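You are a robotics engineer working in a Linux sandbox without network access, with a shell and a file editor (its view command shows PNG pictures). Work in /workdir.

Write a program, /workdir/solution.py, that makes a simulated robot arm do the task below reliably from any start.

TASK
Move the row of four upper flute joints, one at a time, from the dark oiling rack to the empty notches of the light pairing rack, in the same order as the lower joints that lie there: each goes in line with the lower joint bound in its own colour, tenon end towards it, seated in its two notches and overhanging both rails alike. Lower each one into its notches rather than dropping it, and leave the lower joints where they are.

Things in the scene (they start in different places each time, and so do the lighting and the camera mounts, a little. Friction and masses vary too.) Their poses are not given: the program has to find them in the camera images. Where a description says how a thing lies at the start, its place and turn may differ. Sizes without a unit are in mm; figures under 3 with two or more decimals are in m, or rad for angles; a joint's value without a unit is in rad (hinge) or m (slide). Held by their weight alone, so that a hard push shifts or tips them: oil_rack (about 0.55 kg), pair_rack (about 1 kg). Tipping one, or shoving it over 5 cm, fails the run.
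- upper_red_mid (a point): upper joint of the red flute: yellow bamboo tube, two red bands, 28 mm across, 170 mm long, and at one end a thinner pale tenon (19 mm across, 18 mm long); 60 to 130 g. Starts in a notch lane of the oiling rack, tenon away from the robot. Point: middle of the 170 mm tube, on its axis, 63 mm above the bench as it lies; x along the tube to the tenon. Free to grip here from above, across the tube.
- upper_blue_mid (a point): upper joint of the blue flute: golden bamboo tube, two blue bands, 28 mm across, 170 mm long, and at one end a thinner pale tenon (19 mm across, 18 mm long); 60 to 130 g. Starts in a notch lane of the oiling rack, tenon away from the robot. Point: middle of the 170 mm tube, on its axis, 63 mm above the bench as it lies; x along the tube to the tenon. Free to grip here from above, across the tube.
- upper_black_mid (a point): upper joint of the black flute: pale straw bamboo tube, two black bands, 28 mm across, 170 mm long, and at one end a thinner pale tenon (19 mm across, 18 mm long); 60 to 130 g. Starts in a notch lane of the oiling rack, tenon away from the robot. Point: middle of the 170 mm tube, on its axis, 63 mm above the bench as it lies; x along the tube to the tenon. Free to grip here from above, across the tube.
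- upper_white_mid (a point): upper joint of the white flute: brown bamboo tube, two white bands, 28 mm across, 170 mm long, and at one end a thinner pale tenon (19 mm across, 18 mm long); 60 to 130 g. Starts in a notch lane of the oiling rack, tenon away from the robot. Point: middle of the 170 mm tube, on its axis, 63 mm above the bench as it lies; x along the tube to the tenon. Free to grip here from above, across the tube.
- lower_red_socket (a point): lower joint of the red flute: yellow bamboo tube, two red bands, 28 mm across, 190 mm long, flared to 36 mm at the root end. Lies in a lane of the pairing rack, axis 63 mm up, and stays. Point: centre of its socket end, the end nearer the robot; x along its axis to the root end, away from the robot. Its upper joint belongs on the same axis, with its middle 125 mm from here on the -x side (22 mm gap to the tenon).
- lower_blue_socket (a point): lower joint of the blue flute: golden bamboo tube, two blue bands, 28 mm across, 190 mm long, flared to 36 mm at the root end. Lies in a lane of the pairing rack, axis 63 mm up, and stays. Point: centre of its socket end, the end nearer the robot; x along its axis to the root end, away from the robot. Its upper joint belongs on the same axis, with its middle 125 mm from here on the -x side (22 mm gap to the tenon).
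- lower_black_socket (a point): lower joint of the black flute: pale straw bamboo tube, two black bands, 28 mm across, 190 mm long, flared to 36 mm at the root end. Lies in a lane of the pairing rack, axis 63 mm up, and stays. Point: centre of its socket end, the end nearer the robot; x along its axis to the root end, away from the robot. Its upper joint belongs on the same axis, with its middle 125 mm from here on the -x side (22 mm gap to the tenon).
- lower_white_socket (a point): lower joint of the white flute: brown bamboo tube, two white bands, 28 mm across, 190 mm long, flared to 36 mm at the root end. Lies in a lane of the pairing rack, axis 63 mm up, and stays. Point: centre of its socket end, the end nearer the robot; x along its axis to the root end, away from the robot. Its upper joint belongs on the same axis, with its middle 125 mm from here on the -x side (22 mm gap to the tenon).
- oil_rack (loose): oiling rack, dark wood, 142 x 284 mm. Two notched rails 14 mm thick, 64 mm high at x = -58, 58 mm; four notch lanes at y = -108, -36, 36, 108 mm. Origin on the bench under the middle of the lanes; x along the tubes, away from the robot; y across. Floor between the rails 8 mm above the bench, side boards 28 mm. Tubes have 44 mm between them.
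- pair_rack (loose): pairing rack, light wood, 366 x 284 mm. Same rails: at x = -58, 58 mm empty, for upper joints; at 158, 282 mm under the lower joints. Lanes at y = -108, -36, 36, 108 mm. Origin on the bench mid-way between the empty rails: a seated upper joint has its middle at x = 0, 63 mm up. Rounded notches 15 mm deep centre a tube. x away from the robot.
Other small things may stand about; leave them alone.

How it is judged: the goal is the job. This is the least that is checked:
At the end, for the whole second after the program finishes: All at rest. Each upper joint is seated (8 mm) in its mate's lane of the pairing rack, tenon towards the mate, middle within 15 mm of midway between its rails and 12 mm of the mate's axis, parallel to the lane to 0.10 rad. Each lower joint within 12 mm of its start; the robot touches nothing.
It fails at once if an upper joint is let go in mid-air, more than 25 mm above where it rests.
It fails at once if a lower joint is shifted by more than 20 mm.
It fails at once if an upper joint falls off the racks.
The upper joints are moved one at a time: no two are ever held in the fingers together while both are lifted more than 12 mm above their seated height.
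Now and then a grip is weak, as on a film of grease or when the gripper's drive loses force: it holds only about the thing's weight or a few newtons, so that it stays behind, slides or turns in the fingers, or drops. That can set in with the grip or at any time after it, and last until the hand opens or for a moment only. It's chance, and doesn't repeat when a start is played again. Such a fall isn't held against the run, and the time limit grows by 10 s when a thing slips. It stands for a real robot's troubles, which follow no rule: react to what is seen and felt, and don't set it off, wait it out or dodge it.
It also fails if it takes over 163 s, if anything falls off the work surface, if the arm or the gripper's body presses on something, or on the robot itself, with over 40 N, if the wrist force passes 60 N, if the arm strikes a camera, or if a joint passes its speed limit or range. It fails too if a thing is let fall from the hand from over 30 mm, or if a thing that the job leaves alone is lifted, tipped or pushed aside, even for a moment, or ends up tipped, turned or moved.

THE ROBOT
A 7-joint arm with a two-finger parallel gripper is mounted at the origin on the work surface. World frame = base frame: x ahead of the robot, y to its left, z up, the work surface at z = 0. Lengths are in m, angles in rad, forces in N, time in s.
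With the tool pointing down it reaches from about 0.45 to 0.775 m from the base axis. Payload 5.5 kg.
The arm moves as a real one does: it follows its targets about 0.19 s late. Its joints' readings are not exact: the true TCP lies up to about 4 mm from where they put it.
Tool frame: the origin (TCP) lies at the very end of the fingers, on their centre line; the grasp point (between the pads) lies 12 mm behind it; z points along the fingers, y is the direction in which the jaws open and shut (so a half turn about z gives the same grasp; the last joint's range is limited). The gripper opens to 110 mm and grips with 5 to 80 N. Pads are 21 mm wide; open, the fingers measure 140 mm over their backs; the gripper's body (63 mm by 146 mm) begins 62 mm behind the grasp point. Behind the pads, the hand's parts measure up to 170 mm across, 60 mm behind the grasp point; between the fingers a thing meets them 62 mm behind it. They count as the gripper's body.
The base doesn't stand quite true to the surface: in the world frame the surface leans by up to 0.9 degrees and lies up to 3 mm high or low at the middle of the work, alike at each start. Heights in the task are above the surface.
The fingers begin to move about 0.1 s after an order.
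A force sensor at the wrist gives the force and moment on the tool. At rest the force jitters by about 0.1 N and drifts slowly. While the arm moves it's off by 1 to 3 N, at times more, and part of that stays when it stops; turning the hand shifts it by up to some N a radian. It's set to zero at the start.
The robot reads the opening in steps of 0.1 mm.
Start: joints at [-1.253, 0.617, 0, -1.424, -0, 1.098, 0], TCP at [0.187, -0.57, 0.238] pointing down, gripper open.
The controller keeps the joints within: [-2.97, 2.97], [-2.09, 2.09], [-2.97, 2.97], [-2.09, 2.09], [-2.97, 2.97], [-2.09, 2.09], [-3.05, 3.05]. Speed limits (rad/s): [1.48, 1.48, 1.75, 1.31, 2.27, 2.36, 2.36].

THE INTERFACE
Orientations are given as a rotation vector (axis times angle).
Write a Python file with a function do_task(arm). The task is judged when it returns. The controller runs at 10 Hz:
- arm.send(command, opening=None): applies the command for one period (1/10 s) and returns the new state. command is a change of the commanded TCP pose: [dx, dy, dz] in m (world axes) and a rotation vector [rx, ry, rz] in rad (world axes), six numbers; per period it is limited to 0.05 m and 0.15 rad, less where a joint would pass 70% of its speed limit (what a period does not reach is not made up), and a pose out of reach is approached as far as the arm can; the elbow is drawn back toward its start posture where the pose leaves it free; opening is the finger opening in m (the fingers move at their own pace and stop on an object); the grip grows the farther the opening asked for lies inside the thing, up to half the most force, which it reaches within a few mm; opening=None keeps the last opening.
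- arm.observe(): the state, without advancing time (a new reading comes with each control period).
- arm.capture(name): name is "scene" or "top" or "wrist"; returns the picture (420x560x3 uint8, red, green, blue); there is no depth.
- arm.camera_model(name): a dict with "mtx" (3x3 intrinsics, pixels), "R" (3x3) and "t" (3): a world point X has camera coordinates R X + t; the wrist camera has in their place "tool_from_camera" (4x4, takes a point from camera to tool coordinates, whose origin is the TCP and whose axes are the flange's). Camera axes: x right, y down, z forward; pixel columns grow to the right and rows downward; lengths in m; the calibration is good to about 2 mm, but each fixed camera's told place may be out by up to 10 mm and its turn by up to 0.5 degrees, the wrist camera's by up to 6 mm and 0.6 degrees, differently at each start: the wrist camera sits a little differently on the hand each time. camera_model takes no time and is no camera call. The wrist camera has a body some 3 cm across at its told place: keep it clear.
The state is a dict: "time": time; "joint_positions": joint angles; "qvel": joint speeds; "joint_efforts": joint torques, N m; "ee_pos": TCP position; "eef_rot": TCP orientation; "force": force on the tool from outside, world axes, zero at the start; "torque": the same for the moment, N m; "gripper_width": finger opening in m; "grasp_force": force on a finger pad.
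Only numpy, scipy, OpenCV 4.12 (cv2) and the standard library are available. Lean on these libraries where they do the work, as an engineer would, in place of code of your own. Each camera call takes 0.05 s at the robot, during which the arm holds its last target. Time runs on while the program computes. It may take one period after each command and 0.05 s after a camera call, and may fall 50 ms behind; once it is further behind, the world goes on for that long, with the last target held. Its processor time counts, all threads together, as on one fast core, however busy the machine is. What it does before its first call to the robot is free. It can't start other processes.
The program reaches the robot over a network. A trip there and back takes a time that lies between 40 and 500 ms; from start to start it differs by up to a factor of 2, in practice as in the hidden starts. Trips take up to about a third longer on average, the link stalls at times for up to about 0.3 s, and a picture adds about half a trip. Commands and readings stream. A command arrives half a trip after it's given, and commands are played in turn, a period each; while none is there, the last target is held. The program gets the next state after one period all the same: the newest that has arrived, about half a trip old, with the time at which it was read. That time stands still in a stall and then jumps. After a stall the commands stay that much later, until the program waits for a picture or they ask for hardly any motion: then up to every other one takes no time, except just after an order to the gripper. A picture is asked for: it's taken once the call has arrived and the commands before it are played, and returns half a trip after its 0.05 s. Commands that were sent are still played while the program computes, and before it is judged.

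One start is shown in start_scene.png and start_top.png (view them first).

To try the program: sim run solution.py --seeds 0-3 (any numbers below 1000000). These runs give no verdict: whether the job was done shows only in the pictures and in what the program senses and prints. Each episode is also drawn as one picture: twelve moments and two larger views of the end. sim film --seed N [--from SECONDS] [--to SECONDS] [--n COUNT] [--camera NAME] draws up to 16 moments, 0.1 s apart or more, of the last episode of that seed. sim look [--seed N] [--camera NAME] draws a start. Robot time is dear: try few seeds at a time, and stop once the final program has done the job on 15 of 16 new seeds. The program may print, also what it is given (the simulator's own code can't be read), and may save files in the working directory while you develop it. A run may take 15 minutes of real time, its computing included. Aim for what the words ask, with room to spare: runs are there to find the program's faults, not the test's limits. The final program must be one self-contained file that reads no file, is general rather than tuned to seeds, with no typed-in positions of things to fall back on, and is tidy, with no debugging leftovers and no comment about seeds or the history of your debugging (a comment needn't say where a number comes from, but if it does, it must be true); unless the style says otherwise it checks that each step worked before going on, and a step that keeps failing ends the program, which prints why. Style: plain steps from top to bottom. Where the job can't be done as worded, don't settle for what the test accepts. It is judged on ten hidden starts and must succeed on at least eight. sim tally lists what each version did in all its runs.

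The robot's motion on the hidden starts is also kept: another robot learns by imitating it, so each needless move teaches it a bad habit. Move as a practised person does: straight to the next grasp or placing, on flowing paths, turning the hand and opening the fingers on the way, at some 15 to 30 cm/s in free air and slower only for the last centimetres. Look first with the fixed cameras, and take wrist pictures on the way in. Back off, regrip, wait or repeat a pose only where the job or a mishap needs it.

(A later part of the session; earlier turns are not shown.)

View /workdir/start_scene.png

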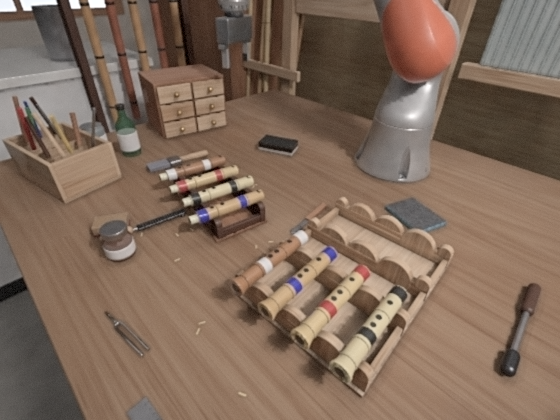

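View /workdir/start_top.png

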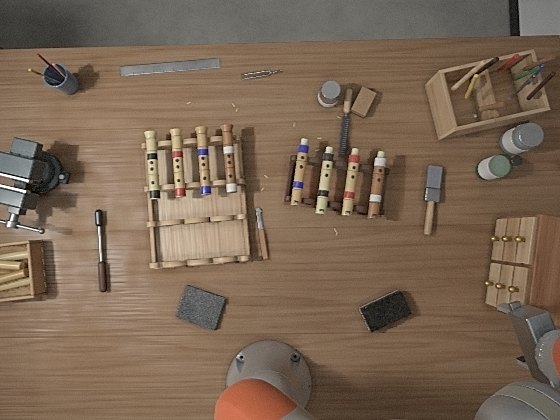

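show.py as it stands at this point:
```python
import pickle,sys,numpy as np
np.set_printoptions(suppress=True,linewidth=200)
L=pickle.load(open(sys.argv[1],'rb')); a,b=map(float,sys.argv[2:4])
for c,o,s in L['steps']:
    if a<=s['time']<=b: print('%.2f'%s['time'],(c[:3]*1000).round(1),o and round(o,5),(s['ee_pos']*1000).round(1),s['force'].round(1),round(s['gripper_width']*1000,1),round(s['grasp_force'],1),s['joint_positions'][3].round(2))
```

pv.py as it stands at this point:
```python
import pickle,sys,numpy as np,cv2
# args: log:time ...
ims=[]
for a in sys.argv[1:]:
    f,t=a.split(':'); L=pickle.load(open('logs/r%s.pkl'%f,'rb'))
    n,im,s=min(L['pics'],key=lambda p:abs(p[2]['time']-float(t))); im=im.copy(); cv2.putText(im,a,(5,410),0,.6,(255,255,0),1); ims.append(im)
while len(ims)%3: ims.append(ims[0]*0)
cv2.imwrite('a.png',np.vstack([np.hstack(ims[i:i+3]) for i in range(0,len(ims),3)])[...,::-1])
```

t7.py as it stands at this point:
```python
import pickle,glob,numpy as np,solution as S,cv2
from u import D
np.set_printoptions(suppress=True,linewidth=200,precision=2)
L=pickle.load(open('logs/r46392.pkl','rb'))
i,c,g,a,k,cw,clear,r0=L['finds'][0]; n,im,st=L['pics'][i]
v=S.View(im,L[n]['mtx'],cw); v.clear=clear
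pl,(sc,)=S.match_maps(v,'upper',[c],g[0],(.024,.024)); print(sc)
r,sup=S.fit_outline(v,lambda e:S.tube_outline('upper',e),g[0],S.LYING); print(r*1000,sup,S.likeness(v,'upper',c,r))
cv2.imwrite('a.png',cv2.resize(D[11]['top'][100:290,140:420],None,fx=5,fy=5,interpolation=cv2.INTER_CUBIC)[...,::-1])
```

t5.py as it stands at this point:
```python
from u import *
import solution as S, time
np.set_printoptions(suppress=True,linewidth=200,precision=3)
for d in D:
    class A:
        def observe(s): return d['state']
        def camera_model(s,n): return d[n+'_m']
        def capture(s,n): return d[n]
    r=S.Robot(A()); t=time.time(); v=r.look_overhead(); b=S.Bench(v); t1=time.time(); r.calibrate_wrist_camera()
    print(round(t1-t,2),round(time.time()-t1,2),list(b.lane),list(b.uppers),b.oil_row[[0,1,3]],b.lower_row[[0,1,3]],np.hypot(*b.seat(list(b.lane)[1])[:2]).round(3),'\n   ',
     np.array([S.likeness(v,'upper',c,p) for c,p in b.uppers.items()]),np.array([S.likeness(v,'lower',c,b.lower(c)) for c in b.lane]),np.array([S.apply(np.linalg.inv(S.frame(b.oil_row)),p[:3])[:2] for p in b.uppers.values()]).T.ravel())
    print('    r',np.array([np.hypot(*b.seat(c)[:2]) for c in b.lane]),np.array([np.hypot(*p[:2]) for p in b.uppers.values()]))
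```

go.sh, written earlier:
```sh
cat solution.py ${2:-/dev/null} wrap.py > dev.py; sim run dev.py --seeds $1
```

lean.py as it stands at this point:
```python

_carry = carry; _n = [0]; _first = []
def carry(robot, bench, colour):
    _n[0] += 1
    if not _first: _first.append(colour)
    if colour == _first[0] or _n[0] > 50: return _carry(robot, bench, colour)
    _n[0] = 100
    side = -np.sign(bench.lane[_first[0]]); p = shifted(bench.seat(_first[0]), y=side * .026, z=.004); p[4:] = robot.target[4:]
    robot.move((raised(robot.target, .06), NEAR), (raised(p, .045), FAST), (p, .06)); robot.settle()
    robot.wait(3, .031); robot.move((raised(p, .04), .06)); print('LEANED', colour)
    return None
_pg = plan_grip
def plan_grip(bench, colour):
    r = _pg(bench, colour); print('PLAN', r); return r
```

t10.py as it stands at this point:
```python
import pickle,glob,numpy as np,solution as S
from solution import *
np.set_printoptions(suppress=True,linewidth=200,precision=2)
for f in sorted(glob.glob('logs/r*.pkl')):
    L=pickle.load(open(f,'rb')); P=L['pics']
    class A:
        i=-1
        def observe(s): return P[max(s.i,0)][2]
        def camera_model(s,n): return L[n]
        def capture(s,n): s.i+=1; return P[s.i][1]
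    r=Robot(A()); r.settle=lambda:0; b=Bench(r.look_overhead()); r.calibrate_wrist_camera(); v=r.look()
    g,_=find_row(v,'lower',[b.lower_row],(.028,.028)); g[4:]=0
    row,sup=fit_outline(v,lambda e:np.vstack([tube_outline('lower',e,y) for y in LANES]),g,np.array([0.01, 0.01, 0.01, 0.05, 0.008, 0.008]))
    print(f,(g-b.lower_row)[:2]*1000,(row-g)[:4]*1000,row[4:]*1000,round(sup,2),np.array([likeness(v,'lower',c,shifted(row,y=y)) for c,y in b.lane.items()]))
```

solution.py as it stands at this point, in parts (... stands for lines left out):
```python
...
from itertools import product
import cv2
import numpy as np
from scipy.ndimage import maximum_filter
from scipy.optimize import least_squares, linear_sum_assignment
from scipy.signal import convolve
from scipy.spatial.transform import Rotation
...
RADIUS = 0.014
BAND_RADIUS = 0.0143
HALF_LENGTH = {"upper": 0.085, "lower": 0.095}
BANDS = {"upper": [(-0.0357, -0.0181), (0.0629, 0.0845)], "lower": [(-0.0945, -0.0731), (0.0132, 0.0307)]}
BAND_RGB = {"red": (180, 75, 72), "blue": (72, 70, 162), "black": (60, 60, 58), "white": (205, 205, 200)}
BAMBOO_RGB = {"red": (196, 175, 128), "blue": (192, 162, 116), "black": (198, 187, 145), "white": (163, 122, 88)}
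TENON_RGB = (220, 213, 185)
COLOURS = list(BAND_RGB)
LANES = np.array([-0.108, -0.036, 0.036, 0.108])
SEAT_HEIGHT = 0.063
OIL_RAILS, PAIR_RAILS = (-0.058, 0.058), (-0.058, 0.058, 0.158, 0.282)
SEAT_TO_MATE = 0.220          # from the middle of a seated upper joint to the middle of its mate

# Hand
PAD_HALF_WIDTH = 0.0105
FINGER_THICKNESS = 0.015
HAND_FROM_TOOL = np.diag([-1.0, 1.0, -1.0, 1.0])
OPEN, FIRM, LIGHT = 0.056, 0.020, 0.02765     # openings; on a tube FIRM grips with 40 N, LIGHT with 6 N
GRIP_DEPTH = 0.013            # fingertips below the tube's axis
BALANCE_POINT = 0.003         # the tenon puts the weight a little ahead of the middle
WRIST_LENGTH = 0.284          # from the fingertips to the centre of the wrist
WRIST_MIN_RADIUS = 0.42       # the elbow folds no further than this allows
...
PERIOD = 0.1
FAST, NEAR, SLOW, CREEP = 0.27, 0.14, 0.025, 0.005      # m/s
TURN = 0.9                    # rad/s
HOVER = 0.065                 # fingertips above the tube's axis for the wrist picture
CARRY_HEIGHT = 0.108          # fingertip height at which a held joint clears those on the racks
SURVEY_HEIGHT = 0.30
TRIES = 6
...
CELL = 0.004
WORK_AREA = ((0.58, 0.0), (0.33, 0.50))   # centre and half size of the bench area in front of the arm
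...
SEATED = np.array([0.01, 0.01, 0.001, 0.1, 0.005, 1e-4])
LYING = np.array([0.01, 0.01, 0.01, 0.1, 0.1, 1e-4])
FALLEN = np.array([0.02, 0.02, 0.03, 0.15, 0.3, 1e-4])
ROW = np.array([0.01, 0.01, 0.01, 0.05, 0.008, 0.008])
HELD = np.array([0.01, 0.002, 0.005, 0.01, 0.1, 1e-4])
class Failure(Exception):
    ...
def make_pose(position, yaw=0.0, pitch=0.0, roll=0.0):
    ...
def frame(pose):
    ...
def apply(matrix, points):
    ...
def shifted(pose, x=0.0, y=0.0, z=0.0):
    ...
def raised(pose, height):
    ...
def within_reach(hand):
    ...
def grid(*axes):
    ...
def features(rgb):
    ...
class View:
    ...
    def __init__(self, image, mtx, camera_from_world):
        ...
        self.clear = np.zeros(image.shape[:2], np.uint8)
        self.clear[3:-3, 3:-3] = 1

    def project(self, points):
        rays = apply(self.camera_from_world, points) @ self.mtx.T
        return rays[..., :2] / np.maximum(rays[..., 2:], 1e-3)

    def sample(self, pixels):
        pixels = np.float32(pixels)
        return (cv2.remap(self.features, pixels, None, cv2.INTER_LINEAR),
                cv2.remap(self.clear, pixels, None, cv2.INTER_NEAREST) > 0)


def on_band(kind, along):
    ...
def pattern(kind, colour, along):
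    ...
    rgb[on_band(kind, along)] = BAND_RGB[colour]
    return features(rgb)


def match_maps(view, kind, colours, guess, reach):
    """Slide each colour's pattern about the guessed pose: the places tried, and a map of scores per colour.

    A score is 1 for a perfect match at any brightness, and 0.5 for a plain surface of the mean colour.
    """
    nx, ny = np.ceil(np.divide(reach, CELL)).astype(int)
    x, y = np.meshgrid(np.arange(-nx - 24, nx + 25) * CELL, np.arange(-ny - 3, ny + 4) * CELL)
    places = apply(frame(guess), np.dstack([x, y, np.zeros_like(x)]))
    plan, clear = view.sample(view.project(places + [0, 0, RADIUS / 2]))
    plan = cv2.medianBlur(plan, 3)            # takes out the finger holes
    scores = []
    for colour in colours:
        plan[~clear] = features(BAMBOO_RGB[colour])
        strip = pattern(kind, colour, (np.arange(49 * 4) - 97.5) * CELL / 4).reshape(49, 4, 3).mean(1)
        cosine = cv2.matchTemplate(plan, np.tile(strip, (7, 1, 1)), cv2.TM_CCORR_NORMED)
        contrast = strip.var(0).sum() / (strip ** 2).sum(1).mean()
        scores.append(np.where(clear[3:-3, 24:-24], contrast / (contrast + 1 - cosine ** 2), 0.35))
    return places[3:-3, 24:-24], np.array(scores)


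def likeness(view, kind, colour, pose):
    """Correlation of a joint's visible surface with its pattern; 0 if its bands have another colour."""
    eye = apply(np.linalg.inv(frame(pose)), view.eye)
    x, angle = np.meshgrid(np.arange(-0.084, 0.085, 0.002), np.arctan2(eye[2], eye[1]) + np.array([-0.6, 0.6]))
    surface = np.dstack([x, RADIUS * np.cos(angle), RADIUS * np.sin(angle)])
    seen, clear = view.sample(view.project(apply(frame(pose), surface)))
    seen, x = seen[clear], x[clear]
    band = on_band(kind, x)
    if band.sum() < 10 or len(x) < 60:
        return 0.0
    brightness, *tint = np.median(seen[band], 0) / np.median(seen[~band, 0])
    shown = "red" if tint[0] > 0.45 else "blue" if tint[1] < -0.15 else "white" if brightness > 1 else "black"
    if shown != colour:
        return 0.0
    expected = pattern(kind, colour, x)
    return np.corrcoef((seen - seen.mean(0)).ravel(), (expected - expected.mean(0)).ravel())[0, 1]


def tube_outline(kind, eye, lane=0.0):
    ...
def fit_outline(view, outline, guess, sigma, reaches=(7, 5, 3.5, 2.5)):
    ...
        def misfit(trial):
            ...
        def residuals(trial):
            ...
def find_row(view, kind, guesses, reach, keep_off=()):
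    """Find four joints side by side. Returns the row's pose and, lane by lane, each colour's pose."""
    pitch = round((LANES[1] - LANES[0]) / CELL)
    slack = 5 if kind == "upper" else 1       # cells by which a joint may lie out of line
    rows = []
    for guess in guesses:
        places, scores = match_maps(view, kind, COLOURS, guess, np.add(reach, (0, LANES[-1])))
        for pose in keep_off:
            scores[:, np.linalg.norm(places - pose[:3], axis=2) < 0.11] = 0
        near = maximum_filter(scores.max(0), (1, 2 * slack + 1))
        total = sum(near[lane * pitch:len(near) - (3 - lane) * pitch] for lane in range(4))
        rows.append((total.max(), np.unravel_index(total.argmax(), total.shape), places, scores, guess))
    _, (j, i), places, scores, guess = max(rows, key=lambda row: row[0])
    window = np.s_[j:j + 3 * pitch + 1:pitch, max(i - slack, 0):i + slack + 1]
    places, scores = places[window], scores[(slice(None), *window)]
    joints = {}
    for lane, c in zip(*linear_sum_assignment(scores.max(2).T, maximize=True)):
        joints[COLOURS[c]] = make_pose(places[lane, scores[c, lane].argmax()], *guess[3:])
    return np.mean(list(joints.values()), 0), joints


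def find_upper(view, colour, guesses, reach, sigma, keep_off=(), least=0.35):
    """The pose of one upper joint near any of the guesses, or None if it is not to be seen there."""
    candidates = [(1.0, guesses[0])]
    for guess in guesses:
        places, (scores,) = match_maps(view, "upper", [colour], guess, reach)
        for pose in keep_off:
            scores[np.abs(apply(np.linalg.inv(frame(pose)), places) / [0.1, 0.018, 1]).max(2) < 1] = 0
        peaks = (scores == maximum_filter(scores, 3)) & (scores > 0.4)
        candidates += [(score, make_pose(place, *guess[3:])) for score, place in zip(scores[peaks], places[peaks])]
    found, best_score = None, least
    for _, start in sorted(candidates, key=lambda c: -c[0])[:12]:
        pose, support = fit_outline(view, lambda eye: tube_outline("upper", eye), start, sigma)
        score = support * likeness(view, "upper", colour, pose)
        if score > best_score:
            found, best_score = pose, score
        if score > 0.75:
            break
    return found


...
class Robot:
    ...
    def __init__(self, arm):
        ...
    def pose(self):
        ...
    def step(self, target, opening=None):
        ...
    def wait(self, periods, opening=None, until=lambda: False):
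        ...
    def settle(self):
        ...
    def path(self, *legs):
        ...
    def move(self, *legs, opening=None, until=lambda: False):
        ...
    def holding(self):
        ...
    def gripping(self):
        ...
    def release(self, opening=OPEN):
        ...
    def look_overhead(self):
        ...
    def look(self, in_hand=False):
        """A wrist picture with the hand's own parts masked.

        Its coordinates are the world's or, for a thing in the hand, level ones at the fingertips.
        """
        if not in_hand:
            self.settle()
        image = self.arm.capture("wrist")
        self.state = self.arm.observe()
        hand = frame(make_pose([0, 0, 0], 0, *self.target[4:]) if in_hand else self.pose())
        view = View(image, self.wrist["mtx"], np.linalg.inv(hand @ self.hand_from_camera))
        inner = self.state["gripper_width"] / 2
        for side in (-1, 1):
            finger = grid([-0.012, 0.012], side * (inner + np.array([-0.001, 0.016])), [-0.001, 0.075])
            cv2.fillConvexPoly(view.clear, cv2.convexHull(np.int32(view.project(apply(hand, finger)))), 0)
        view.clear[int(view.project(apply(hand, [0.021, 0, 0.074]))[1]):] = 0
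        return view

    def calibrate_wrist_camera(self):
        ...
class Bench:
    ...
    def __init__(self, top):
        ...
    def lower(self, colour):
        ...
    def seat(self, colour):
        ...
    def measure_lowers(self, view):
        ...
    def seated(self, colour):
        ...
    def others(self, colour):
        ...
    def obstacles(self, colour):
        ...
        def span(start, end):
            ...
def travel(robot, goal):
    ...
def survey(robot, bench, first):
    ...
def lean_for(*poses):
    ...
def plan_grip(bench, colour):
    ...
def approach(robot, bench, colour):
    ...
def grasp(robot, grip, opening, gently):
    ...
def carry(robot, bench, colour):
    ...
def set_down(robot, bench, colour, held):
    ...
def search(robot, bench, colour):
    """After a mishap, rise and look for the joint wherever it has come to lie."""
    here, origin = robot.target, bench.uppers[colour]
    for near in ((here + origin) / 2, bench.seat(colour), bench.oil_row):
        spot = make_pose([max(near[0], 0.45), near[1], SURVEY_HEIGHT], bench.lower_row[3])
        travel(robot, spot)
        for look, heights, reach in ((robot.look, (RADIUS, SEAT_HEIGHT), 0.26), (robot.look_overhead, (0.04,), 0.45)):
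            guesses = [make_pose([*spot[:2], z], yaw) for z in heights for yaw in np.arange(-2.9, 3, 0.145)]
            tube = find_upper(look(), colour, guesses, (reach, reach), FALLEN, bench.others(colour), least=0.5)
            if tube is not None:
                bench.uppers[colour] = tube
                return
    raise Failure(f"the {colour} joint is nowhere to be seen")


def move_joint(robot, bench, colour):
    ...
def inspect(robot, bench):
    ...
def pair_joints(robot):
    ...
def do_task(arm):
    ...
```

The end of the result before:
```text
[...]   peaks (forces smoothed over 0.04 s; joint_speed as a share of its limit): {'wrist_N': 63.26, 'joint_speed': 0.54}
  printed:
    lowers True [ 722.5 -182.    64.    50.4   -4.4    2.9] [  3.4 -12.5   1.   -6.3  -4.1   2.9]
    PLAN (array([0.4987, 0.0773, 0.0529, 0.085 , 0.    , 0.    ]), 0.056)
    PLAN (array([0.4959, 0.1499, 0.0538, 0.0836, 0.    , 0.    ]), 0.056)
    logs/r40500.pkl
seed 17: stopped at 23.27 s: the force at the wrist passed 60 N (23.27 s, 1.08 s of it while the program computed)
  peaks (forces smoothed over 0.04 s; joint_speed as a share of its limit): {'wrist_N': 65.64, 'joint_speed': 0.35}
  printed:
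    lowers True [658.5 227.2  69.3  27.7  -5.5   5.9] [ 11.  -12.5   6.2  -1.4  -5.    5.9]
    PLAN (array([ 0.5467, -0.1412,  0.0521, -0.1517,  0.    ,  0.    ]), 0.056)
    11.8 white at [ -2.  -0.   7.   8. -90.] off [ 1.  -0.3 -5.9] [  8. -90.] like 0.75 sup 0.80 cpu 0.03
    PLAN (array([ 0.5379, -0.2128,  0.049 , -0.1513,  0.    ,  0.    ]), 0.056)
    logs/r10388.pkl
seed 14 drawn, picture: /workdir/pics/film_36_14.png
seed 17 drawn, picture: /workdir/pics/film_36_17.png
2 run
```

```bash
cd /workdir; sed -i 's/y=side \* .026, z=.004/y=side * .028, z=.019/' lean.py; sh go.sh 14,17 lean.py | grep -v ' at \[.*off \[ *-\?[0-3]\.[0-9]* *-\?[0-3]\.[0-9]* *-\?[0-4]\.'
```

```text
seed 14: ran (60.55 s, 4.01 s of it while the program computed)
  peaks (forces smoothed over 0.04 s; joint_speed as a share of its limit): {'wrist_N': 12.77, 'joint_speed': 0.54}
  printed:
    lowers True [ 722.5 -182.    64.    50.4   -4.4    2.9] [  3.4 -12.5   1.   -6.3  -4.1   2.9]
    PLAN (array([0.4986, 0.0773, 0.0527, 0.0852, 0.    , 0.    ]), 0.056)
    The grip on the red joint failed.
    PLAN (array([0.499 , 0.0773, 0.0539, 0.0853, 0.    , 0.    ]), 0.056)
    PLAN (array([0.4958, 0.1499, 0.0539, 0.084 , 0.    , 0.    ]), 0.056)
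    LEANED black
    The grip on the black joint failed.
    28.5 black NOT FOUND 82
    29.9 black at [489. 163.  52.  78. -49.] off [ -43.7 -220.6   12.1] [2978.  -49.] like 0.80 sup 0.84 cpu 1.50
    33.6 black at [493. 150.  67.  84.  -4.] off [  3.6 -13.3  15. ] [ 5. 45.] like 0.77 sup 0.86 cpu 0.03
    PLAN (array([0.4963, 0.1501, 0.0542, 0.0836, 0.    , 0.    ]), 0.056)
    PLAN (array([0.4884, 0.2221, 0.0549, 0.0847, 0.    , 0.    ]), 0.056)
    50.7 white at [485. 295.  71.  84. -33.] off [3.4 1.4 7.7] [ -5. -32.] like 0.84 sup 0.79 cpu 0.03
    PLAN (array([0.4878, 0.2948, 0.0581, 0.0845, 0.    , 0.    ]), 0.056)
    All four upper joints are seated in line with their mates.
    logs/r40500.pkl
seed 17: ran (61.32 s, 2.46 s of it while the program computed)
  peaks (forces smoothed over 0.04 s; joint_speed as a share of its limit): {'wrist_N': 9.66, 'joint_speed': 0.4}
  printed:
    lowers True [658.5 227.2  69.3  27.9  -5.4   6.2] [ 10.9 -12.5   6.2  -1.2  -4.9   6.2]
    PLAN (array([ 0.5468, -0.1412,  0.0523, -0.1507,  0.    ,  0.    ]), 0.056)
    11.8 white at [ -2.  -0.   7.   7. -79.] off [ 0.7 -0.2 -6. ] [  7. -79.] like 0.75 sup 0.86 cpu 0.03
    PLAN (array([ 0.5379, -0.2129,  0.0491, -0.151 ,  0.    ,  0.    ]), 0.056)
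    LEANED black
    The grip on the black joint failed.
    27.1 black at [ 536. -214.   63. -150.  -10.] off [ 12.6 262.5  49.4] [2750.  -10.] like 0.83 sup 0.95 cpu 1.05
    PLAN (array([ 0.538 , -0.2132,  0.0486, -0.1497,  0.    ,  0.    ]), 0.056)
    PLAN (array([ 0.5347, -0.2858,  0.0486, -0.1487,  0.    ,  0.    ]), 0.056)
    45.1 blue at [ -2.   0.   7.  -2. -18.] off [ 0.6  0.2 -6. ] [ -2. -18.] like 0.86 sup 0.82 cpu 0.03
    PLAN (array([ 0.5044, -0.3544,  0.0482, -0.1507,  0.    ,  0.    ]), 0.056)
    All four upper joints are seated in line with their mates.
    logs/r10388.pkl
seed 14 drawn, picture: /workdir/pics/film_38_14.png
seed 17 drawn, picture: /workdir/pics/film_38_17.png
2 run
```

```bash
cd /workdir; python show.py logs/r10388.pkl 17.8 20.5 | awk 'NR%2'; python show.py logs/r40500.pkl 20.3 23 | awk 'NR%2'; python pv.py 40500:28.5 10388:11.8 10388:45.1; python show.py logs/r10388.pkl 12.5 14.5|awk 'NR%2'; python show.py logs/r10388.pkl 42 47|awk 'NR%2'
```

View /workdir/a.png

```text
18.10 [-0.  -0.  -1.1] None [ 538.7 -212.4  128. ] [-0.9 -0.6  0.2] 56.0 0.0 -1.57
18.30 [-0.2 -0.1 -8.8] None [ 538.7 -212.5  127.4] [-1.  -0.5  0.8] 56.0 0.0 -1.57
18.50 [ -0.2  -0.1 -13.2] None [ 538.6 -212.6  120. ] [-1.1 -0.4  2.2] 56.0 0.0 -1.57
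18.69 [ -0.   -0.  -12.1] None [ 538.4 -212.8  101.5] [-1.3 -1.3  1.7] 56.0 0.0 -1.57
18.90 [ 0.   0.  -4.4] None [ 538.2 -212.9   76.7] [-0.4 -0.6 -0.3] 56.0 0.0 -1.58
19.10 [0. 0. 0.] None [ 537.9 -212.9   57.7] [-0.7 -0.4 -1.2] 56.0 0.0 -1.57
19.31 [0. 0. 0.] 0.02 [ 537.9 -212.9   50.4] [-1.2 -0.5  0.2] 56.0 0.0 -1.57
19.50 [0. 0. 0.] None [ 537.9 -212.9   49.3] [-0.8 -0.5  0. ] 39.0 0.0 -1.57
19.70 [0.  0.  1.1] None [ 537.9 -212.8   49.2] [-1.5  0.3  2.8] 27.3 40.0 -1.57
19.90 [0.  0.  9.1] None [ 537.9 -212.8   49.5] [-0.9 -0.2 -1.3] 27.9 5.0 -1.57
20.10 [-0.3  1.3 13. ] None [ 537.8 -212.8   56.7] [-1.  -0.3 -1.7] 27.9 5.0 -1.57
20.30 [-2.7 13.8  7. ] None [ 537.9 -212.3   76.4] [-0.4 -0.9  0.8] 21.1 0.0 -1.58
20.50 [-4.9 24.9  1.6] None [ 536.  -202.3   97.5] [-1.2 -2.5  0.7] 20.0 0.0 -1.59
20.38 [  0.3   0.4 -12.4] None [494.8 148.6 121.1] [0.3 0.3 0.7] 56.0 0.0 -1.77
20.57 [  0.    0.  -11.3] None [495.5 149.3 103.1] [1.2 0.2 0.2] 56.0 0.0 -1.77
20.77 [ 0.   0.  -4.1] None [495.9 149.8  80. ] [-0.3 -0.2 -0.4] 56.0 0.0 -1.77
20.98 [0. 0. 0.] None [495.9 149.9  61.5] [ 0.6  0.3 -1.6] 56.0 0.0 -1.77
21.18 [0. 0. 0.] 0.02 [495.8 149.9  55.1] [ 0.1  0.1 -0.4] 56.0 0.0 -1.77
21.38 [0. 0. 0.] None [495.9 149.9  54. ] [ 0.4  0.2 -0.2] 36.1 0.0 -1.77
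21.57 [0.  0.  1.1] None [495.9 149.9  53.9] [ 0.5 -0.6  0.2] 27.3 40.0 -1.77
21.78 [0.  0.  9.2] None [495.8 149.9  54.4] [ 0.8 -0.2 -0.4] 27.9 2.2 -1.77
21.98 [ 0.  -1.4 13.1] None [495.8 149.9  62.2] [ 0.8 -0.3 -1.4] 27.9 2.2 -1.77
22.18 [  0.4 -14.4   6.7] None [496.  149.2  82.3] [-0.2  1.5 -0.4] 21.0 0.0 -1.77
22.38 [  0.7 -25.6   1.2] None [496.4 137.9 102.9] [0.4 1.8 1.3] 20.0 0.0 -1.78
22.58 [  0.7 -26.5   0.8] None [497.7 102.7 113.1] [0.5 0.3 0.1] 20.0 0.0 -1.8
22.78 [  0.7 -26.5   0.8] None [499.2  53.4 116.5] [ 1.3  0.4 -1.2] 20.0 0.0 -1.82
22.98 [  0.7 -26.5   0.8] None [500.7   1.1 118.4] [ 0.7  2.3 -0.4] 20.0 0.0 -1.82
12.59 [ 0.   0.  -2.5] None [438.  329.1  79.8] [-1.6 -0.8 -1.4] 27.8 8.4 -1.68
12.79 [ 0.   0.  -1.7] None [437.8 329.   69.5] [-0.8 -0.7 -0.6] 27.8 6.5 -1.68
12.99 [ 0.   0.  -0.2] None [437.8 329.   64. ] [-0.9 -1.  -1.1] 27.8 6.5 -1.68
13.19 [0. 0. 0.] None [437.8 329.   61.4] [-0.9 -0.8 -0.7] 27.8 6.5 -1.68
13.39 [0. 0. 0.] None [437.8 329.   60.8] [-0.8 -1.1 -0.9] 27.8 6.5 -1.68
13.59 [0. 0. 0.] None [437.8 329.   60.7] [-1.  -1.1 -0.5] 27.8 6.5 -1.68
13.78 [0. 0. 0.] 0.056 [438.  329.6  58.9] [-2.3  5.1  6.6] 27.8 6.7 -1.68
13.99 [0. 0. 0.] None [437.9 329.1  57.9] [-1.  -0.9 -0.2] 44.3 0.0 -1.68
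14.47 [0.  0.  1.1] None [437.9 329.   57.7] [-0.9 -0.8  0.1] 56.0 0.0 -1.68
42.00 [0. 0. 0.] None [ 534.6 -285.8   49.1] [-0.8 -0.3  0.2] 56.0 0.0 -1.48
42.20 [0. 0. 0.] None [ 534.7 -285.7   48.6] [-1.   0.7  1.5] 27.3 40.0 -1.48
42.40 [0.  0.  4.5] None [ 534.7 -285.7   48.6] [-1.   0.8  1.4] 27.3 40.0 -1.48
42.60 [ 0.   0.  12.5] None [ 534.6 -285.7   51.1] [-0.7 -0.2 -1.2] 27.5 22.5 -1.48
42.80 [-0.8  3.9 11.5] None [ 534.6 -285.8   64.7] [-0.9 -1.  -1.5] 27.3 40.0 -1.48
43.01 [-3.7 19.   3.6] None [ 534.3 -283.6   88.6] [ 0.3 -1.5  1. ] 27.3 40.0 -1.48
43.20 [-5.  25.8  0. ] None [ 531.2 -266.9  105.5] [-0.9 -2.8 -0. ] 27.3 40.0 -1.52
43.40 [-5.  25.8  0. ] None [ 523.9 -226.9  111.6] [-0.7 -0.5  0.4] 27.3 40.0 -1.6
43.61 [-5.  25.8  0. ] None [ 514.1 -175.1  112.7] [-2.5 -1.5 -1. ] 27.3 40.0 -1.69
43.80 [-5.  25.8  0. ] None [ 504.5 -126.   112.8] [-1.6  0.4 -1. ] 27.3 40.0 -1.76
44.00 [-5.  25.8  0. ] None [494.5 -74.4 112.8] [-0.7 -0.6 -0.7] 27.3 40.0 -1.83
44.19 [-5.  25.8  0. ] None [484.8 -25.1 112.8] [-0.5 -0.7 -0. ] 27.3 40.0 -1.87
44.40 [-5.  25.8  0. ] None [474.3  28.5 112.8] [-0.8 -0.1 -0.5] 27.3 40.0 -1.9
44.60 [-4.6 23.6  0. ] None [464.2  79.9 112.8] [-1.4  0.5 -1.1] 27.3 40.0 -1.91
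44.80 [-1.7  8.6  0. ] None [454.3 130.5 112.8] [-1.8 -0.  -1.2] 27.3 40.0 -1.91
45.23 [-0.  -0.  -1.1] None [443.1 182.9 112.8] [-1.  -0.3 -0.5] 27.3 40.0 -1.89
45.42 [-0.1 -0.  -9. ] None [442.6 184.8 112.2] [-1.  -0.8 -0.2] 27.3 40.0 -1.89
45.62 [ -0.1  -0.  -10.5] None [442.6 185.1 105.6] [-0.6 -0.1  0. ] 27.3 40.0 -1.89
45.82 [-0. -0. -4.] None [442.4 185.2  88. ] [-0.6 -0.9 -1. ] 27.3 40.0 -1.89
46.02 [ 0.   0.  -1.6] None [442.1 185.1  71.3] [-0.1 -0.7 -0.2] 27.8 6.5 -1.89
46.23 [ 0.   0.  -0.2] None [441.9 185.1  63.6] [-0.7 -1.  -0. ] 27.8 6.5 -1.89
46.42 [0. 0. 0.] None [441.9 185.1  60.6] [-0.4 -0.3 -0.2] 27.8 6.5 -1.89
46.62 [0. 0. 0.] None [441.9 185.1  59.9] [-0.6 -0.3  0.3] 27.8 6.5 -1.89
46.83 [0. 0. 0.] None [442.  185.1  59.8] [-0.8 -0.2  0.7] 27.8 6.5 -1.89
```

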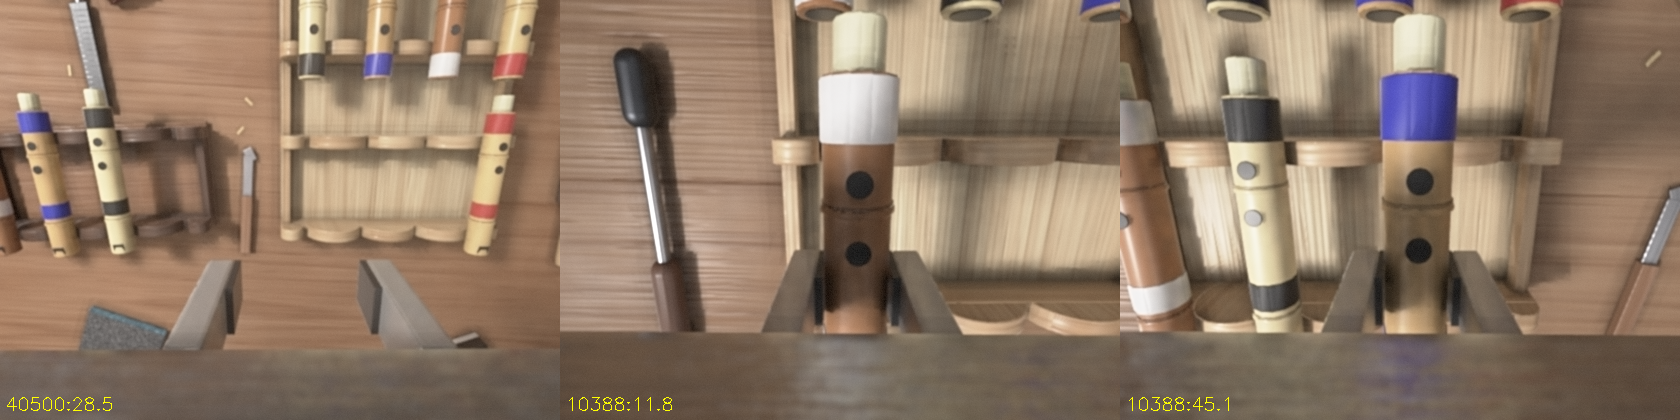

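```bash
cd /workdir; cat > t7.py <<'E'
import pickle,glob,numpy as np,solution as S,cv2
from solution import *
np.set_printoptions(suppress=True,linewidth=200,precision=2)
L=pickle.load(open('logs/r40500.pkl','rb'))
i,c,g,a,k,cw,clear,r0=[f for f in L['finds'] if f[-1] is None][0]; n,im,st=L['pics'][i]
v=S.View(im,L[n]['mtx'],cw); v.clear=clear
fo=S.fit_outline
def f(v,o,s,sg):
    r=fo(v,o,s,sg); print(s[:4]*1000,r[0][:5]*1000,round(r[1],2),round(likeness(v,'upper',c,r[0]),2)); return r
S.fit_outline=f
print(S.find_upper(v,c,g,*a,**k))
E
python t7.py
```

```text
[  499.76   -61.68    14.   -2900.  ] [  501.57   -60.13    16.17 -2936.06  -437.55] 0.28 0.12
[ 561.77 -101.61   63.    290.  ] [ 564.68  -89.67   40.75   60.71 -167.8 ] 0.55 0.8
[ 564.69 -106.49   63.    435.  ] [560.68 -96.77  75.76 285.61 167.4 ] 0.25 0.77
[560.95 -93.16  63.   145.  ] [ 564.76  -89.66   40.51   61.28 -171.75] 0.54 0.8
[564.91 -92.59  14.   145.  ] [ 564.64  -89.7    40.25   60.6  -161.01] 0.53 0.8
[563.76 -89.68  63.     0.  ] [ 564.78  -89.66   40.54   61.34 -174.5 ] 0.55 0.8
[563.76 -93.68  14.     0.  ] [ 564.58  -89.69   40.32   60.2  -156.52] 0.53 0.8
[ 567.02 -113.25   63.    580.  ] [ 565.88 -108.81   83.55  593.3   149.25] 0.25 0.75
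[ 561.77 -101.61   14.    290.  ] [ 565.23  -94.21   44.13  185.35 -157.15] 0.36 0.81
[  609.29   -88.24    63.   -2900.  ] [  608.8    -84.38    78.93 -2945.54   368.41] 0.35 0.64
[ 564.64 -152.     63.   -290.  ] [ 564.76 -162.91   63.52 -260.75  125.55] 0.27 0.71
[ 568.61 -219.34   63.    435.  ] [ 569.64 -211.46   56.88  293.46  -58.  ] 0.18 0.66
None
```

```bash
cd /workdir; python - <<'E'
s=open('solution.py').read()
def rep(a,b):
    global s
    assert s.count(a)==1,a
    s=s.replace(a,b)
rep('''    def sample(self, pixels):''','''    def hide(self, corners):
        cv2.fillConvexPoly(self.clear, cv2.convexHull(np.int32(self.project(corners))), 0)

    def sample(self, pixels):''')
rep("cv2.fillConvexPoly(view.clear, cv2.convexHull(np.int32(view.project(apply(hand, finger)))), 0)","view.hide(apply(hand, finger))")
rep("reach, sigma, keep_off=(), least","reach, sigma, least")
rep('''        for pose in keep_off:
            scores[np.abs(apply(np.linalg.inv(frame(pose)), places) / [0.1, 0.018, 1]).max(2) < 1] = 0
''','')
rep("[:12]:","[:20]:")
rep('''            tube = find_upper(look(), colour, guesses, (reach, reach), FALLEN, bench.others(colour), least=0.5)
''','''            view = look()
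            view.hide(apply(frame(bench.lower(colour)), grid([-0.105, 0.105], [-0.025, 0.025], [0, RADIUS])))
            tube = find_upper(view, colour, guesses, (reach, reach), FALLEN, least=0.5)
''')
open('solution.py','w').write(s)
E
cat > t7.py <<'E'
import pickle,glob,numpy as np,solution as S,cv2
from solution import *
np.set_printoptions(suppress=True,linewidth=200,precision=0)
for f in sorted(glob.glob('logs/r*.pkl')):
  L=pickle.load(open(f,'rb')); P=L['pics']
  class A:
        i=-1
        def observe(s): return P[max(s.i,0)][2]
        def camera_model(s,n): return L[n]
        def capture(s,n): s.i+=1; return P[s.i][1]
  r=Robot(A()); r.settle=lambda:0; b=Bench(r.look_overhead()); r.calibrate_wrist_camera(); assert b.measure_lowers(r.look()),f
  for i,c,g,a,k,cw,clear,r0 in L.get('finds',[]):
    if len(g)<40: continue
    n,im,st=P[i]; v=S.View(im,L[n]['mtx'],cw); v.clear=clear
    v.hide(apply(frame(b.lower(c)), grid([-0.105, 0.105], [-0.025, 0.025], [0, RADIUS])))
    r=find_upper(v,c,g,*a[:2],least=.5); print(f,n,st['time'],c,r0 is not None and r0*1000,r is not None and r*1000)
E
python t7.py; sh go.sh 17 lean.py | grep -v ' at \[.*off \[ *-\?[0-3]\.[0-9]* *-\?[0-3]\.[0-9]* *-\?[0-4]\.'
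```

```text
logs/r08665.pkl wrist 21.5417 white [472.  50.  19.  28. -46.   0.] [472.  50.  19.  28. -46.   0.]
logs/r08665.pkl wrist 42.6917 blue [ 488.  187.   66. -343.   18.    0.] [ 488.  187.   66. -343.   18.    0.]
logs/r08665.pkl wrist 60.7333 red [ 518.  252.   69. -343.    7.    0.] [ 518.  252.   69. -343.    7.    0.]
logs/r10388.pkl wrist 27.15 black [ 536. -214.   63. -150.  -10.   -0.] [ 536. -214.   63. -150.  -10.   -0.]
logs/r10475.pkl wrist 39.825 red [ 474. -123.   65.  199.   -9.    0.] [ 474. -123.   65.  199.   -9.    0.]
logs/r13255.pkl wrist 25.2917 blue [ 519.   75.   67. -205.  -25.    0.] [ 519.   75.   67. -205.  -25.    0.]
logs/r13255.pkl wrist 46.5667 black [ 506.    5.   64. -203.   31.    0.] [ 506.    5.   64. -203.   31.    0.]
logs/r16435.pkl wrist 49.125 blue [501. -90.  63.  -1.  30.  -0.] [501. -90.  63.  -1.  30.  -0.]
logs/r30621.pkl wrist 20.425 blue [ 399. -216.   42.  -59. -418.   -0.] [ 399. -216.   42.  -59. -418.   -0.]
logs/r30621.pkl wrist 49.05 white False False
logs/r30621.pkl top 50.5333 white False False
logs/r30621.pkl wrist 53.6083 white False False
logs/r30621.pkl top 55.1333 white False False
logs/r30621.pkl wrist 59.4583 white [447. -98.  21. -31.  28.  -0.] [447. -98.  21. -31.  28.  -0.]
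logs/r40500.pkl wrist 28.5 black False False
logs/r40500.pkl top 29.9167 black [489. 163.  52.  78. -49.  -0.] [489. 163.  52.  78. -49.  -0.]
logs/r41566.pkl wrist 14.8083 white [450. 281.  72.  19. -18.  -0.] [450. 281.  72.  19. -18.  -0.]
logs/r41566.pkl wrist 23.2917 black [ 443. -165.   62.   96.   25.   -0.] [ 443. -165.   62.   96.   25.   -0.]
logs/r41566.pkl wrist 39.15 red [ 454. -237.   65.  100.  -58.    0.] [ 454. -237.   65.  100.  -58.    0.]
seed 17: ran (60.14 s, 1.82 s of it while the program computed)
  peaks (forces smoothed over 0.04 s; joint_speed as a share of its limit): {'wrist_N': 9.71, 'joint_speed': 0.4}
  printed:
    lowers True [658.5 227.1  69.3  28.   -5.4   5.6] [ 10.9 -12.6   6.2  -1.2  -4.9   5.6]
    PLAN (array([ 0.5468, -0.1412,  0.0524, -0.1511,  0.    ,  0.    ]), 0.056)
    11.9 white at [ -2.  -0.   7.   7. -79.] off [ 0.7 -0.2 -6.1] [  7. -79.] like 0.75 sup 0.80 cpu 0.03
    PLAN (array([ 0.5379, -0.213 ,  0.049 , -0.1512,  0.    ,  0.    ]), 0.056)
    LEANED black
    The grip on the black joint failed.
    27.1 black at [ 536. -214.   63. -145.  -16.] off [ 12.6 263.   49.1] [2755.  -16.] like 0.83 sup 0.95 cpu 0.46
    PLAN (array([ 0.538 , -0.2134,  0.0486, -0.1517,  0.    ,  0.    ]), 0.056)
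    PLAN (array([ 0.5345, -0.2861,  0.0484, -0.1513,  0.    ,  0.    ]), 0.056)
    PLAN (array([ 0.5042, -0.3541,  0.0482, -0.1506,  0.    ,  0.    ]), 0.056)
    All four upper joints are seated in line with their mates.
    logs/r10388.pkl
seed 17 drawn, picture: /workdir/pics/film_39_17.png
1 run
```

```bash
cd /workdir; python show.py logs/r10388.pkl 19.2 25 | awk 'NR%2'; cat > t7.py <<'E'
import pickle,glob,numpy as np,solution as S,cv2
from solution import *
np.set_printoptions(suppress=True,linewidth=200,precision=2)
L=pickle.load(open('logs/r40500.pkl','rb'))
i,c,g,a,k,cw,clear,r0=[f for f in L['finds'] if f[-1] is None][0]; n,im,st=L['pics'][i]
v=S.View(im,L[n]['mtx'],cw); v.clear=clear
v.hide(apply(frame(a[2][3+COLOURS.index(c)]), grid([-0.105, 0.105], [-0.025, 0.025], [0, RADIUS])))
fo=S.fit_outline
def f(v,o,s,sg):
    r=fo(v,o,s,sg); print(s[:4]*1000,r[0][:5]*1000,round(r[1],2),round(likeness(v,'upper',c,r[0]),2)); return r
S.fit_outline=f
print(S.find_upper(v,c,g,*a[:2],**k))
for yaw in (0,.07,.145): print(match_maps(v,'upper',[c],make_pose([.493,.15,.063],yaw),(.008,.008))[1].max())
E
python t7.py
```

```text
19.21 [0. 0. 0.] None [ 537.8 -212.9   52.5] [-0.6 -0.4 -0.2] 56.0 0.0 -1.57
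19.40 [0. 0. 0.] None [ 537.8 -212.9   49.6] [-0.9 -0.6  0.1] 56.0 0.0 -1.57
19.60 [0. 0. 0.] None [ 537.9 -212.9   49.1] [-0.9  0.3  0.9] 27.3 40.0 -1.57
19.80 [0.  0.  4.6] None [ 537.9 -212.9   49.1] [-0.8  0.1  0.2] 27.8 6.3 -1.57
20.00 [ 0.   0.  12.5] None [ 537.8 -212.9   51.6] [-1.8 -0.2 -1.7] 27.9 5.0 -1.57
20.19 [-1.2  6.1 10.7] None [ 537.9 -212.9   64.5] [ 0.5 -0.3  0.5] 27.3 5.0 -1.58
20.39 [-4.2 21.1  3.5] None [ 537.4 -210.1   86.8] [-0.7 -2.9  1.1] 20.1 0.0 -1.58
20.60 [-5.1 25.8  1.2] None [ 533.4 -188.6  104.4] [-0.5 -3.2  1.3] 20.0 0.0 -1.62
20.80 [-5.1 25.8  1.2] None [ 525.5 -146.   111.2] [-1.3 -1.7  2.3] 20.0 0.0 -1.68
21.00 [-5.1 25.8  1.2] None [515.8 -95.8 114.3] [-1.4 -2.4  1. ] 20.0 0.0 -1.75
21.21 [-5.1 25.8  1.2] None [505.2 -42.3 116.8] [-1.7 -1.7  0.2] 20.0 0.0 -1.8
21.41 [-5.1 25.8  1.2] None [495.    9.2 119.2] [-1.7 -1.   0.7] 20.0 0.0 -1.84
21.60 [-5.1 25.8  1.2] None [485.2  58.6 121.4] [-0.9 -1.3  0.4] 20.0 0.0 -1.86
21.80 [-5.1 25.8  1.2] None [475.  110.1 123.8] [-2.8 -0.4  0.9] 20.0 0.0 -1.86
22.01 [-5.1 25.8  1.2] None [464.4 163.7 126.2] [-1.4 -0.3 -1. ] 20.0 0.0 -1.85
22.20 [-3.8 19.2 -0.6] None [454.7 213.1 128.5] [-0.8 -0.6  0.1] 20.0 0.0 -1.82
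22.40 [-0.8  4.1 -4.7] None [445.  261.  129.9] [-2.3  0.5  0.3] 20.0 0.0 -1.77
22.60 [ 0.   0.  -5.9] None [438.7 290.5 126.2] [-0.7  0.2  0.5] 20.0 0.0 -1.74
22.80 [ 0.   0.  -5.9] None [436.6 299.2 116.9] [-0.9 -0.2  0.4] 20.0 0.0 -1.73
23.00 [ 0.   0.  -3.9] None [436.3 300.6 105.6] [-0.5 -0.7  0.5] 20.0 0.0 -1.73
23.20 [ 0.   0.  -0.5] None [436.2 300.8  95. ] [-0.6 -0.8  0.7] 20.0 0.0 -1.74
23.41 [0. 0. 0.] 0.031 [436.2 300.8  89.1] [-0.7 -0.5  0.2] 20.0 0.0 -1.74
23.61 [0. 0. 0.] None [436.2 300.8  87.8] [-0.8 -0.9  0.3] 28.2 0.0 -1.74
23.80 [0.  0.  1.9] None [436.2 300.8  87.6] [-0.7 -0.9  0.3] 31.0 0.0 -1.74
23.99 [0.  0.  5.2] None [436.2 300.8  88.4] [-0.8 -0.8 -0.1] 31.0 0.0 -1.74
24.20 [0.  0.  5.7] None [436.2 300.8  94. ] [-0.3 -1.7 -0.5] 31.0 0.0 -1.74
24.40 [0.  0.  5.2] None [436.2 300.8 103.9] [-0.7 -1.4 -0. ] 31.0 0.0 -1.73
24.61 [0.  0.  1.9] None [436.2 300.8 115.4] [-1.  -1.2  1.1] 31.0 0.0 -1.73
24.80 [0. 0. 0.] 0.056 [436.3 300.8 123.5] [-0.5 -1.1  1. ] 31.0 0.0 -1.73
25.00 [0. 0. 0.] None [436.2 300.8 126.8] [-0.7 -0.8  0.1] 44.7 0.0 -1.73
[  499.76   -61.68    14.   -2900.  ] [  501.57   -60.13    16.17 -2936.06  -437.55] 0.28 0.12
[ 564.64 -152.     63.   -290.  ] [ 564.76 -162.91   63.52 -260.75  125.55] 0.27 0.71
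[ 568.61 -219.34   63.    435.  ] [ 569.64 -211.46   56.88  293.46  -58.  ] 0.18 0.66
[ 567.57 -221.56   14.    145.  ] [ 570.95 -208.48   44.01  215.77 -180.51] 0.32 0.65
[ 563.41 -151.19   63.    435.  ] [ 566.16 -149.7    68.27  356.41  217.21] 0.19 0.6
[ 566.2  -160.31   63.   -145.  ] [ 570.16 -170.54   49.55  -64.27 -399.06] 0.29 0.7
[ 563.89 -176.14   14.   -145.  ] [ 568.71 -173.19   39.45 -107.33 -251.29] 0.26 0.7
[  586.13  -140.74    63.   -2175.  ] [  583.04  -131.51    66.65 -2120.35   -45.23] 0.14 0.43
[ 565.52 -162.05   63.    580.  ] [ 569.97 -161.94   52.29  574.59 -187.54] 0.2 0.7
[ 570.39 -228.44   14.    290.  ] [ 571.35 -207.55   46.07  233.49 -212.72] 0.36 0.65
[ 568.51 -208.13   63.    290.  ] [ 572.22 -204.18   53.02  273.75 -301.65] 0.33 0.66
[ 463.76 -165.68   63.      0.  ] [ 464.91 -164.57   85.55 -101.76  170.41] 0.43 0.72
[ 565.16 -158.23   63.   -435.  ] [ 563.98 -164.28   73.05 -357.17   80.47] 0.26 0.66
[ 560.87 -195.93   14.   -435.  ] [ 559.15 -187.01   26.56 -352.83  182.64] 0.2 0.66
[ 560.62 -186.99   14.   -435.  ] [ 561.98 -171.66   49.93 -381.77  128.46] 0.28 0.68
[ 567.73 -169.62   14.   -290.  ] [ 567.36 -172.25   39.74 -149.56 -132.38] 0.25 0.71
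[ 563.76 -189.68   14.      0.  ] [ 568.43 -185.1    35.59   13.78 -160.08] 0.38 0.68
[ 567.76 -209.68   14.      0.  ] [ 569.79 -201.06   36.59   76.26 -209.38] 0.31 0.67
[ 560.53 -175.74   63.    870.  ] [ 557.34 -175.75   54.37  857.1   -50.91] 0.17 0.63
[ 566.59 -145.66   63.   -435.  ] [ 565.92 -138.71   64.67 -451.52 -247.28] 0.19 0.67
None
0.532115
0.568769
0.5398852
```

```bash
cd /workdir; python - <<'E'
s=open('solution.py').read()
def rep(a,b):
    global s
    assert s.count(a)==1,a
    s=s.replace(a,b)
rep('''        scores.append(np.where(clear[3:-3, 24:-24], contrast / (contrast + 1 - cosine ** 2), 0.35))
''','''        scores.append(visible * contrast / (contrast + 1 - cosine ** 2) + (1 - visible) * 0.35)
''')
rep('''    scores = []
    for colour in colours:
''','''    visible = cv2.blur(np.float32(clear), (49, 7))[3:-3, 24:-24] ** 2
    scores = []
    for colour in colours:
''')
rep('''    A score is 1 for a perfect match at any brightness, and 0.5 for a plain surface of the mean colour.
''','''    A score is 1 for a perfect match at any brightness, 0.5 for a plain surface of the mean colour,
    and falls to 0.35 where the place is hidden.
''')
rep("(scores > 0.4)","(scores > 0.36)")
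open('solution.py','w').write(s)
E
python t7.py; cat > t11.py <<'E'
import pickle,glob,numpy as np,solution as S,cv2
from solution import *
np.set_printoptions(suppress=True,linewidth=200,precision=0)
n_ok=n=0
for f in sorted(glob.glob('logs/r*.pkl')):
  L=pickle.load(open(f,'rb')); P=L['pics']
  class A:
        i=-1
        def observe(s): return P[max(s.i,0)][2]
        def camera_model(s,n): return L[n]
        def capture(s,n): s.i+=1; return P[s.i][1]
  r=Robot(A()); r.settle=lambda:0; b=Bench(r.look_overhead()); r.calibrate_wrist_camera(); v=r.look(); lr=b.lower_row; assert b.measure_lowers(v),f
  # wide search for every joint in the last (high) picture
  for i,c,g,a,k,cw,clear,r0 in L.get('finds',[]):
    nm,im,st=P[i]; v=S.View(im,L[nm]['mtx'],cw); v.clear=clear.copy()
    if len(g)<40 and not (i==len(P)-1 and st['ee_pos'][2]>.2):
        if r0 is not None:
            r=find_upper(v,c,g,*a[:2])
            if r is None or abs(r-r0)[:3].max()>.004: print('local',f,st['time'],c,r0*1000,r is not None and r*1000)
        continue
    v.hide(apply(frame(b.lower(c)), grid([-0.105, 0.105], [-0.025, 0.025], [0, RADIUS])))
    if len(g)<40: g=[make_pose([*st['ee_pos'][:2], z], yaw) for z in (RADIUS,SEAT_HEIGHT) for yaw in np.arange(-2.9, 3, 0.145)]; a=((.26,.26),FALLEN)
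    r=find_upper(v,c,g,*a[:2],least=.5); n+=1
    if r is not None and r0 is not None and abs(r-r0)[:2].max()<.01: n_ok+=1
    else: print(f,nm,st['time'],c,r0 is not None and r0*1000,r is not None and r*1000)
print(n_ok,n)
E
python t11.py; python t5.py | grep -c "^0\|^1"
```

```text
[  499.76   -61.68    14.   -2900.  ] [  501.57   -60.13    16.17 -2936.06  -437.55] 0.28 0.12
[ 564.64 -152.     63.   -290.  ] [ 564.76 -162.91   63.52 -260.75  125.55] 0.27 0.71
[ 568.61 -219.34   63.    435.  ] [ 569.64 -211.46   56.88  293.46  -58.  ] 0.18 0.66
[ 567.57 -221.56   14.    145.  ] [ 570.95 -208.48   44.01  215.77 -180.51] 0.32 0.65
[ 566.2  -160.31   63.   -145.  ] [ 570.16 -170.54   49.55  -64.27 -399.06] 0.29 0.7
[ 563.89 -176.14   14.   -145.  ] [ 568.71 -173.19   39.45 -107.33 -251.29] 0.26 0.7
[ 563.41 -151.19   63.    435.  ] [ 566.16 -149.7    68.27  356.41  217.21] 0.19 0.6
[ 570.39 -228.44   14.    290.  ] [ 571.35 -207.55   46.07  233.49 -212.72] 0.36 0.65
[ 568.51 -208.13   63.    290.  ] [ 572.22 -204.18   53.02  273.75 -301.65] 0.33 0.66
[ 565.16 -158.23   63.   -435.  ] [ 563.98 -164.28   73.05 -357.17   80.47] 0.26 0.66
[ 560.87 -195.93   14.   -435.  ] [ 559.15 -187.01   26.56 -352.83  182.64] 0.2 0.66
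[ 565.52 -162.05   63.    580.  ] [ 569.97 -161.94   52.29  574.59 -187.54] 0.2 0.7
[ 560.62 -186.99   14.   -435.  ] [ 561.98 -171.66   49.93 -381.77  128.46] 0.28 0.68
[ 567.73 -169.62   14.   -290.  ] [ 567.36 -172.25   39.74 -149.56 -132.38] 0.25 0.71
[ 563.76 -189.68   14.      0.  ] [ 568.43 -185.1    35.59   13.78 -160.08] 0.38 0.68
[ 567.76 -209.68   14.      0.  ] [ 569.79 -201.06   36.59   76.26 -209.38] 0.31 0.67
[ 566.59 -145.66   63.   -435.  ] [ 565.92 -138.71   64.67 -451.52 -247.28] 0.19 0.67
[492.87 151.57  63.   145.  ] [492.7  150.23  66.86  99.78  20.1 ] 0.91 0.62
[ 561.6  -164.36   63.   -580.  ] [ 560.93 -160.51   85.94 -449.65  266.55] 0.31 0.65
[ 564.38 -200.47   14.   -145.  ] [ 567.81 -204.48    5.93  -35.79 -254.06] 0.31 0.7
[ 0.49  0.15  0.07  0.1   0.02 -0.  ]
0.532115
0.568769
0.5398852
logs/r18669.pkl wrist 48.6083 blue [387. 403.  69. -97.  -4.   8.] False
local logs/r23058.pkl 9.95 red [-3.  2. 13.  0.  0.  0.] [ -3.   2.  19. -20.  52.  -0.]
logs/r30621.pkl wrist 49.05 white False False
logs/r30621.pkl top 50.5333 white False False
logs/r30621.pkl wrist 53.6083 white False False
logs/r30621.pkl top 55.1333 white False False
logs/r40500.pkl wrist 28.5 black False [493. 150.  67. 100.  20.  -0.]
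local logs/r46392.pkl 23.25 white [508.  78.  70. -36.  17.   4.] [509.  78.  65. -38. -54.   4.]
logs/r46392.pkl wrist 45.0917 white [509.  78.  67. -44.  -6.   4.] False
logs/r49229.pkl wrist 42.2167 black [ 389. -163.   63.  -74.    0.    9.] False
logs/r49229.pkl wrist 42.2167 white [ 373. -379.   61.  -70.   -3.    9.] False
62 71
12
```

```bash
cd /workdir; python - <<'E'
s=open('solution.py').read()
def rep(a,b):
    global s
    assert s.count(a)==1,a
    s=s.replace(a,b)
a=s.index("    brightness, *tint"); b=s.index("        return 0.0\n    expected = pattern")
s=s[:a]+'''    look = np.median(seen[band], 0) / np.median(seen[~band, 0])
    if min(BAND_LOOKS, key=lambda name: np.linalg.norm(look - BAND_LOOKS[name])) != colour:
'''+s[b:]
rep('''COLOURS = list''','''# A band's features() divided by the brightness of the bamboo beside it
BAND_LOOKS = {"red": (0.75, 1.0, 0.48), "blue": (0.75, 0.08, -0.6), "black": (0.42, 0.07, 0.1),
              "white": (1.7, 0.12, 0.13), "bare wood": (0.85, 0.28, 0.4)}
COLOURS = list''')
a=s.index("    candidates = [(1.0"); b=s.index("        pose, support = fit_outline(view, lambda eye: tube_outline(\"upper\", eye), start")
s=s[:a]+'''    matches = []
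    for guess in guesses:
        places, (scores,) = match_maps(view, "upper", [colour], guess, reach)
        peaks = (scores == maximum_filter(scores, 3)) & (scores > 0.36)
        matches += [(score, make_pose(place, *guess[3:])) for score, place in zip(scores[peaks], places[peaks])]
    starts = [pose for _, pose in sorted(matches, key=lambda match: -match[0])[:400]]
    starts.sort(key=lambda pose: -likeness(view, "upper", colour, pose))
    found, best_score = None, least
    for start in guesses[:1] + starts[:15]:
'''+s[b:]
open('solution.py','w').write(s)
E
python t7.py|tail -8; python t11.py; python t5.py | grep -c "^0\|^1"
```

```text
[ 567.57 -221.56   14.    145.  ] [ 570.95 -208.48   44.01  215.77 -180.51] 0.32 0.0
[ 570.39 -228.44   14.    290.  ] [ 571.35 -207.55   46.07  233.49 -212.72] 0.36 0.0
[ 564.38 -200.47   14.   -145.  ] [ 567.81 -204.48    5.93  -35.79 -254.06] 0.31 0.7
[ 569.44 -226.43   63.    580.  ] [ 575.37 -221.37   72.45  648.94 -227.1 ] 0.19 0.65
[ 0.56 -0.09 -0.01  0.05  0.07  0.  ]
0.532115
0.568769
0.5398852
local logs/r23058.pkl 9.95 red [-3.  2. 13.  0.  0.  0.] [ -3.   2.  19. -20.  52.  -0.]
logs/r30621.pkl wrist 49.05 white False False
logs/r30621.pkl top 50.5333 white False False
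logs/r30621.pkl wrist 53.6083 white False False
logs/r30621.pkl top 55.1333 white False False
logs/r40500.pkl wrist 28.5 black False [558. -93.  -8.  48.  72.   0.]
local logs/r46392.pkl 23.25 white [508.  78.  70. -36.  17.   4.] [509.  78.  65. -38. -54.   4.]
logs/r49229.pkl wrist 42.2167 black [ 389. -163.   63.  -74.    0.    9.] False
65 71
12
```

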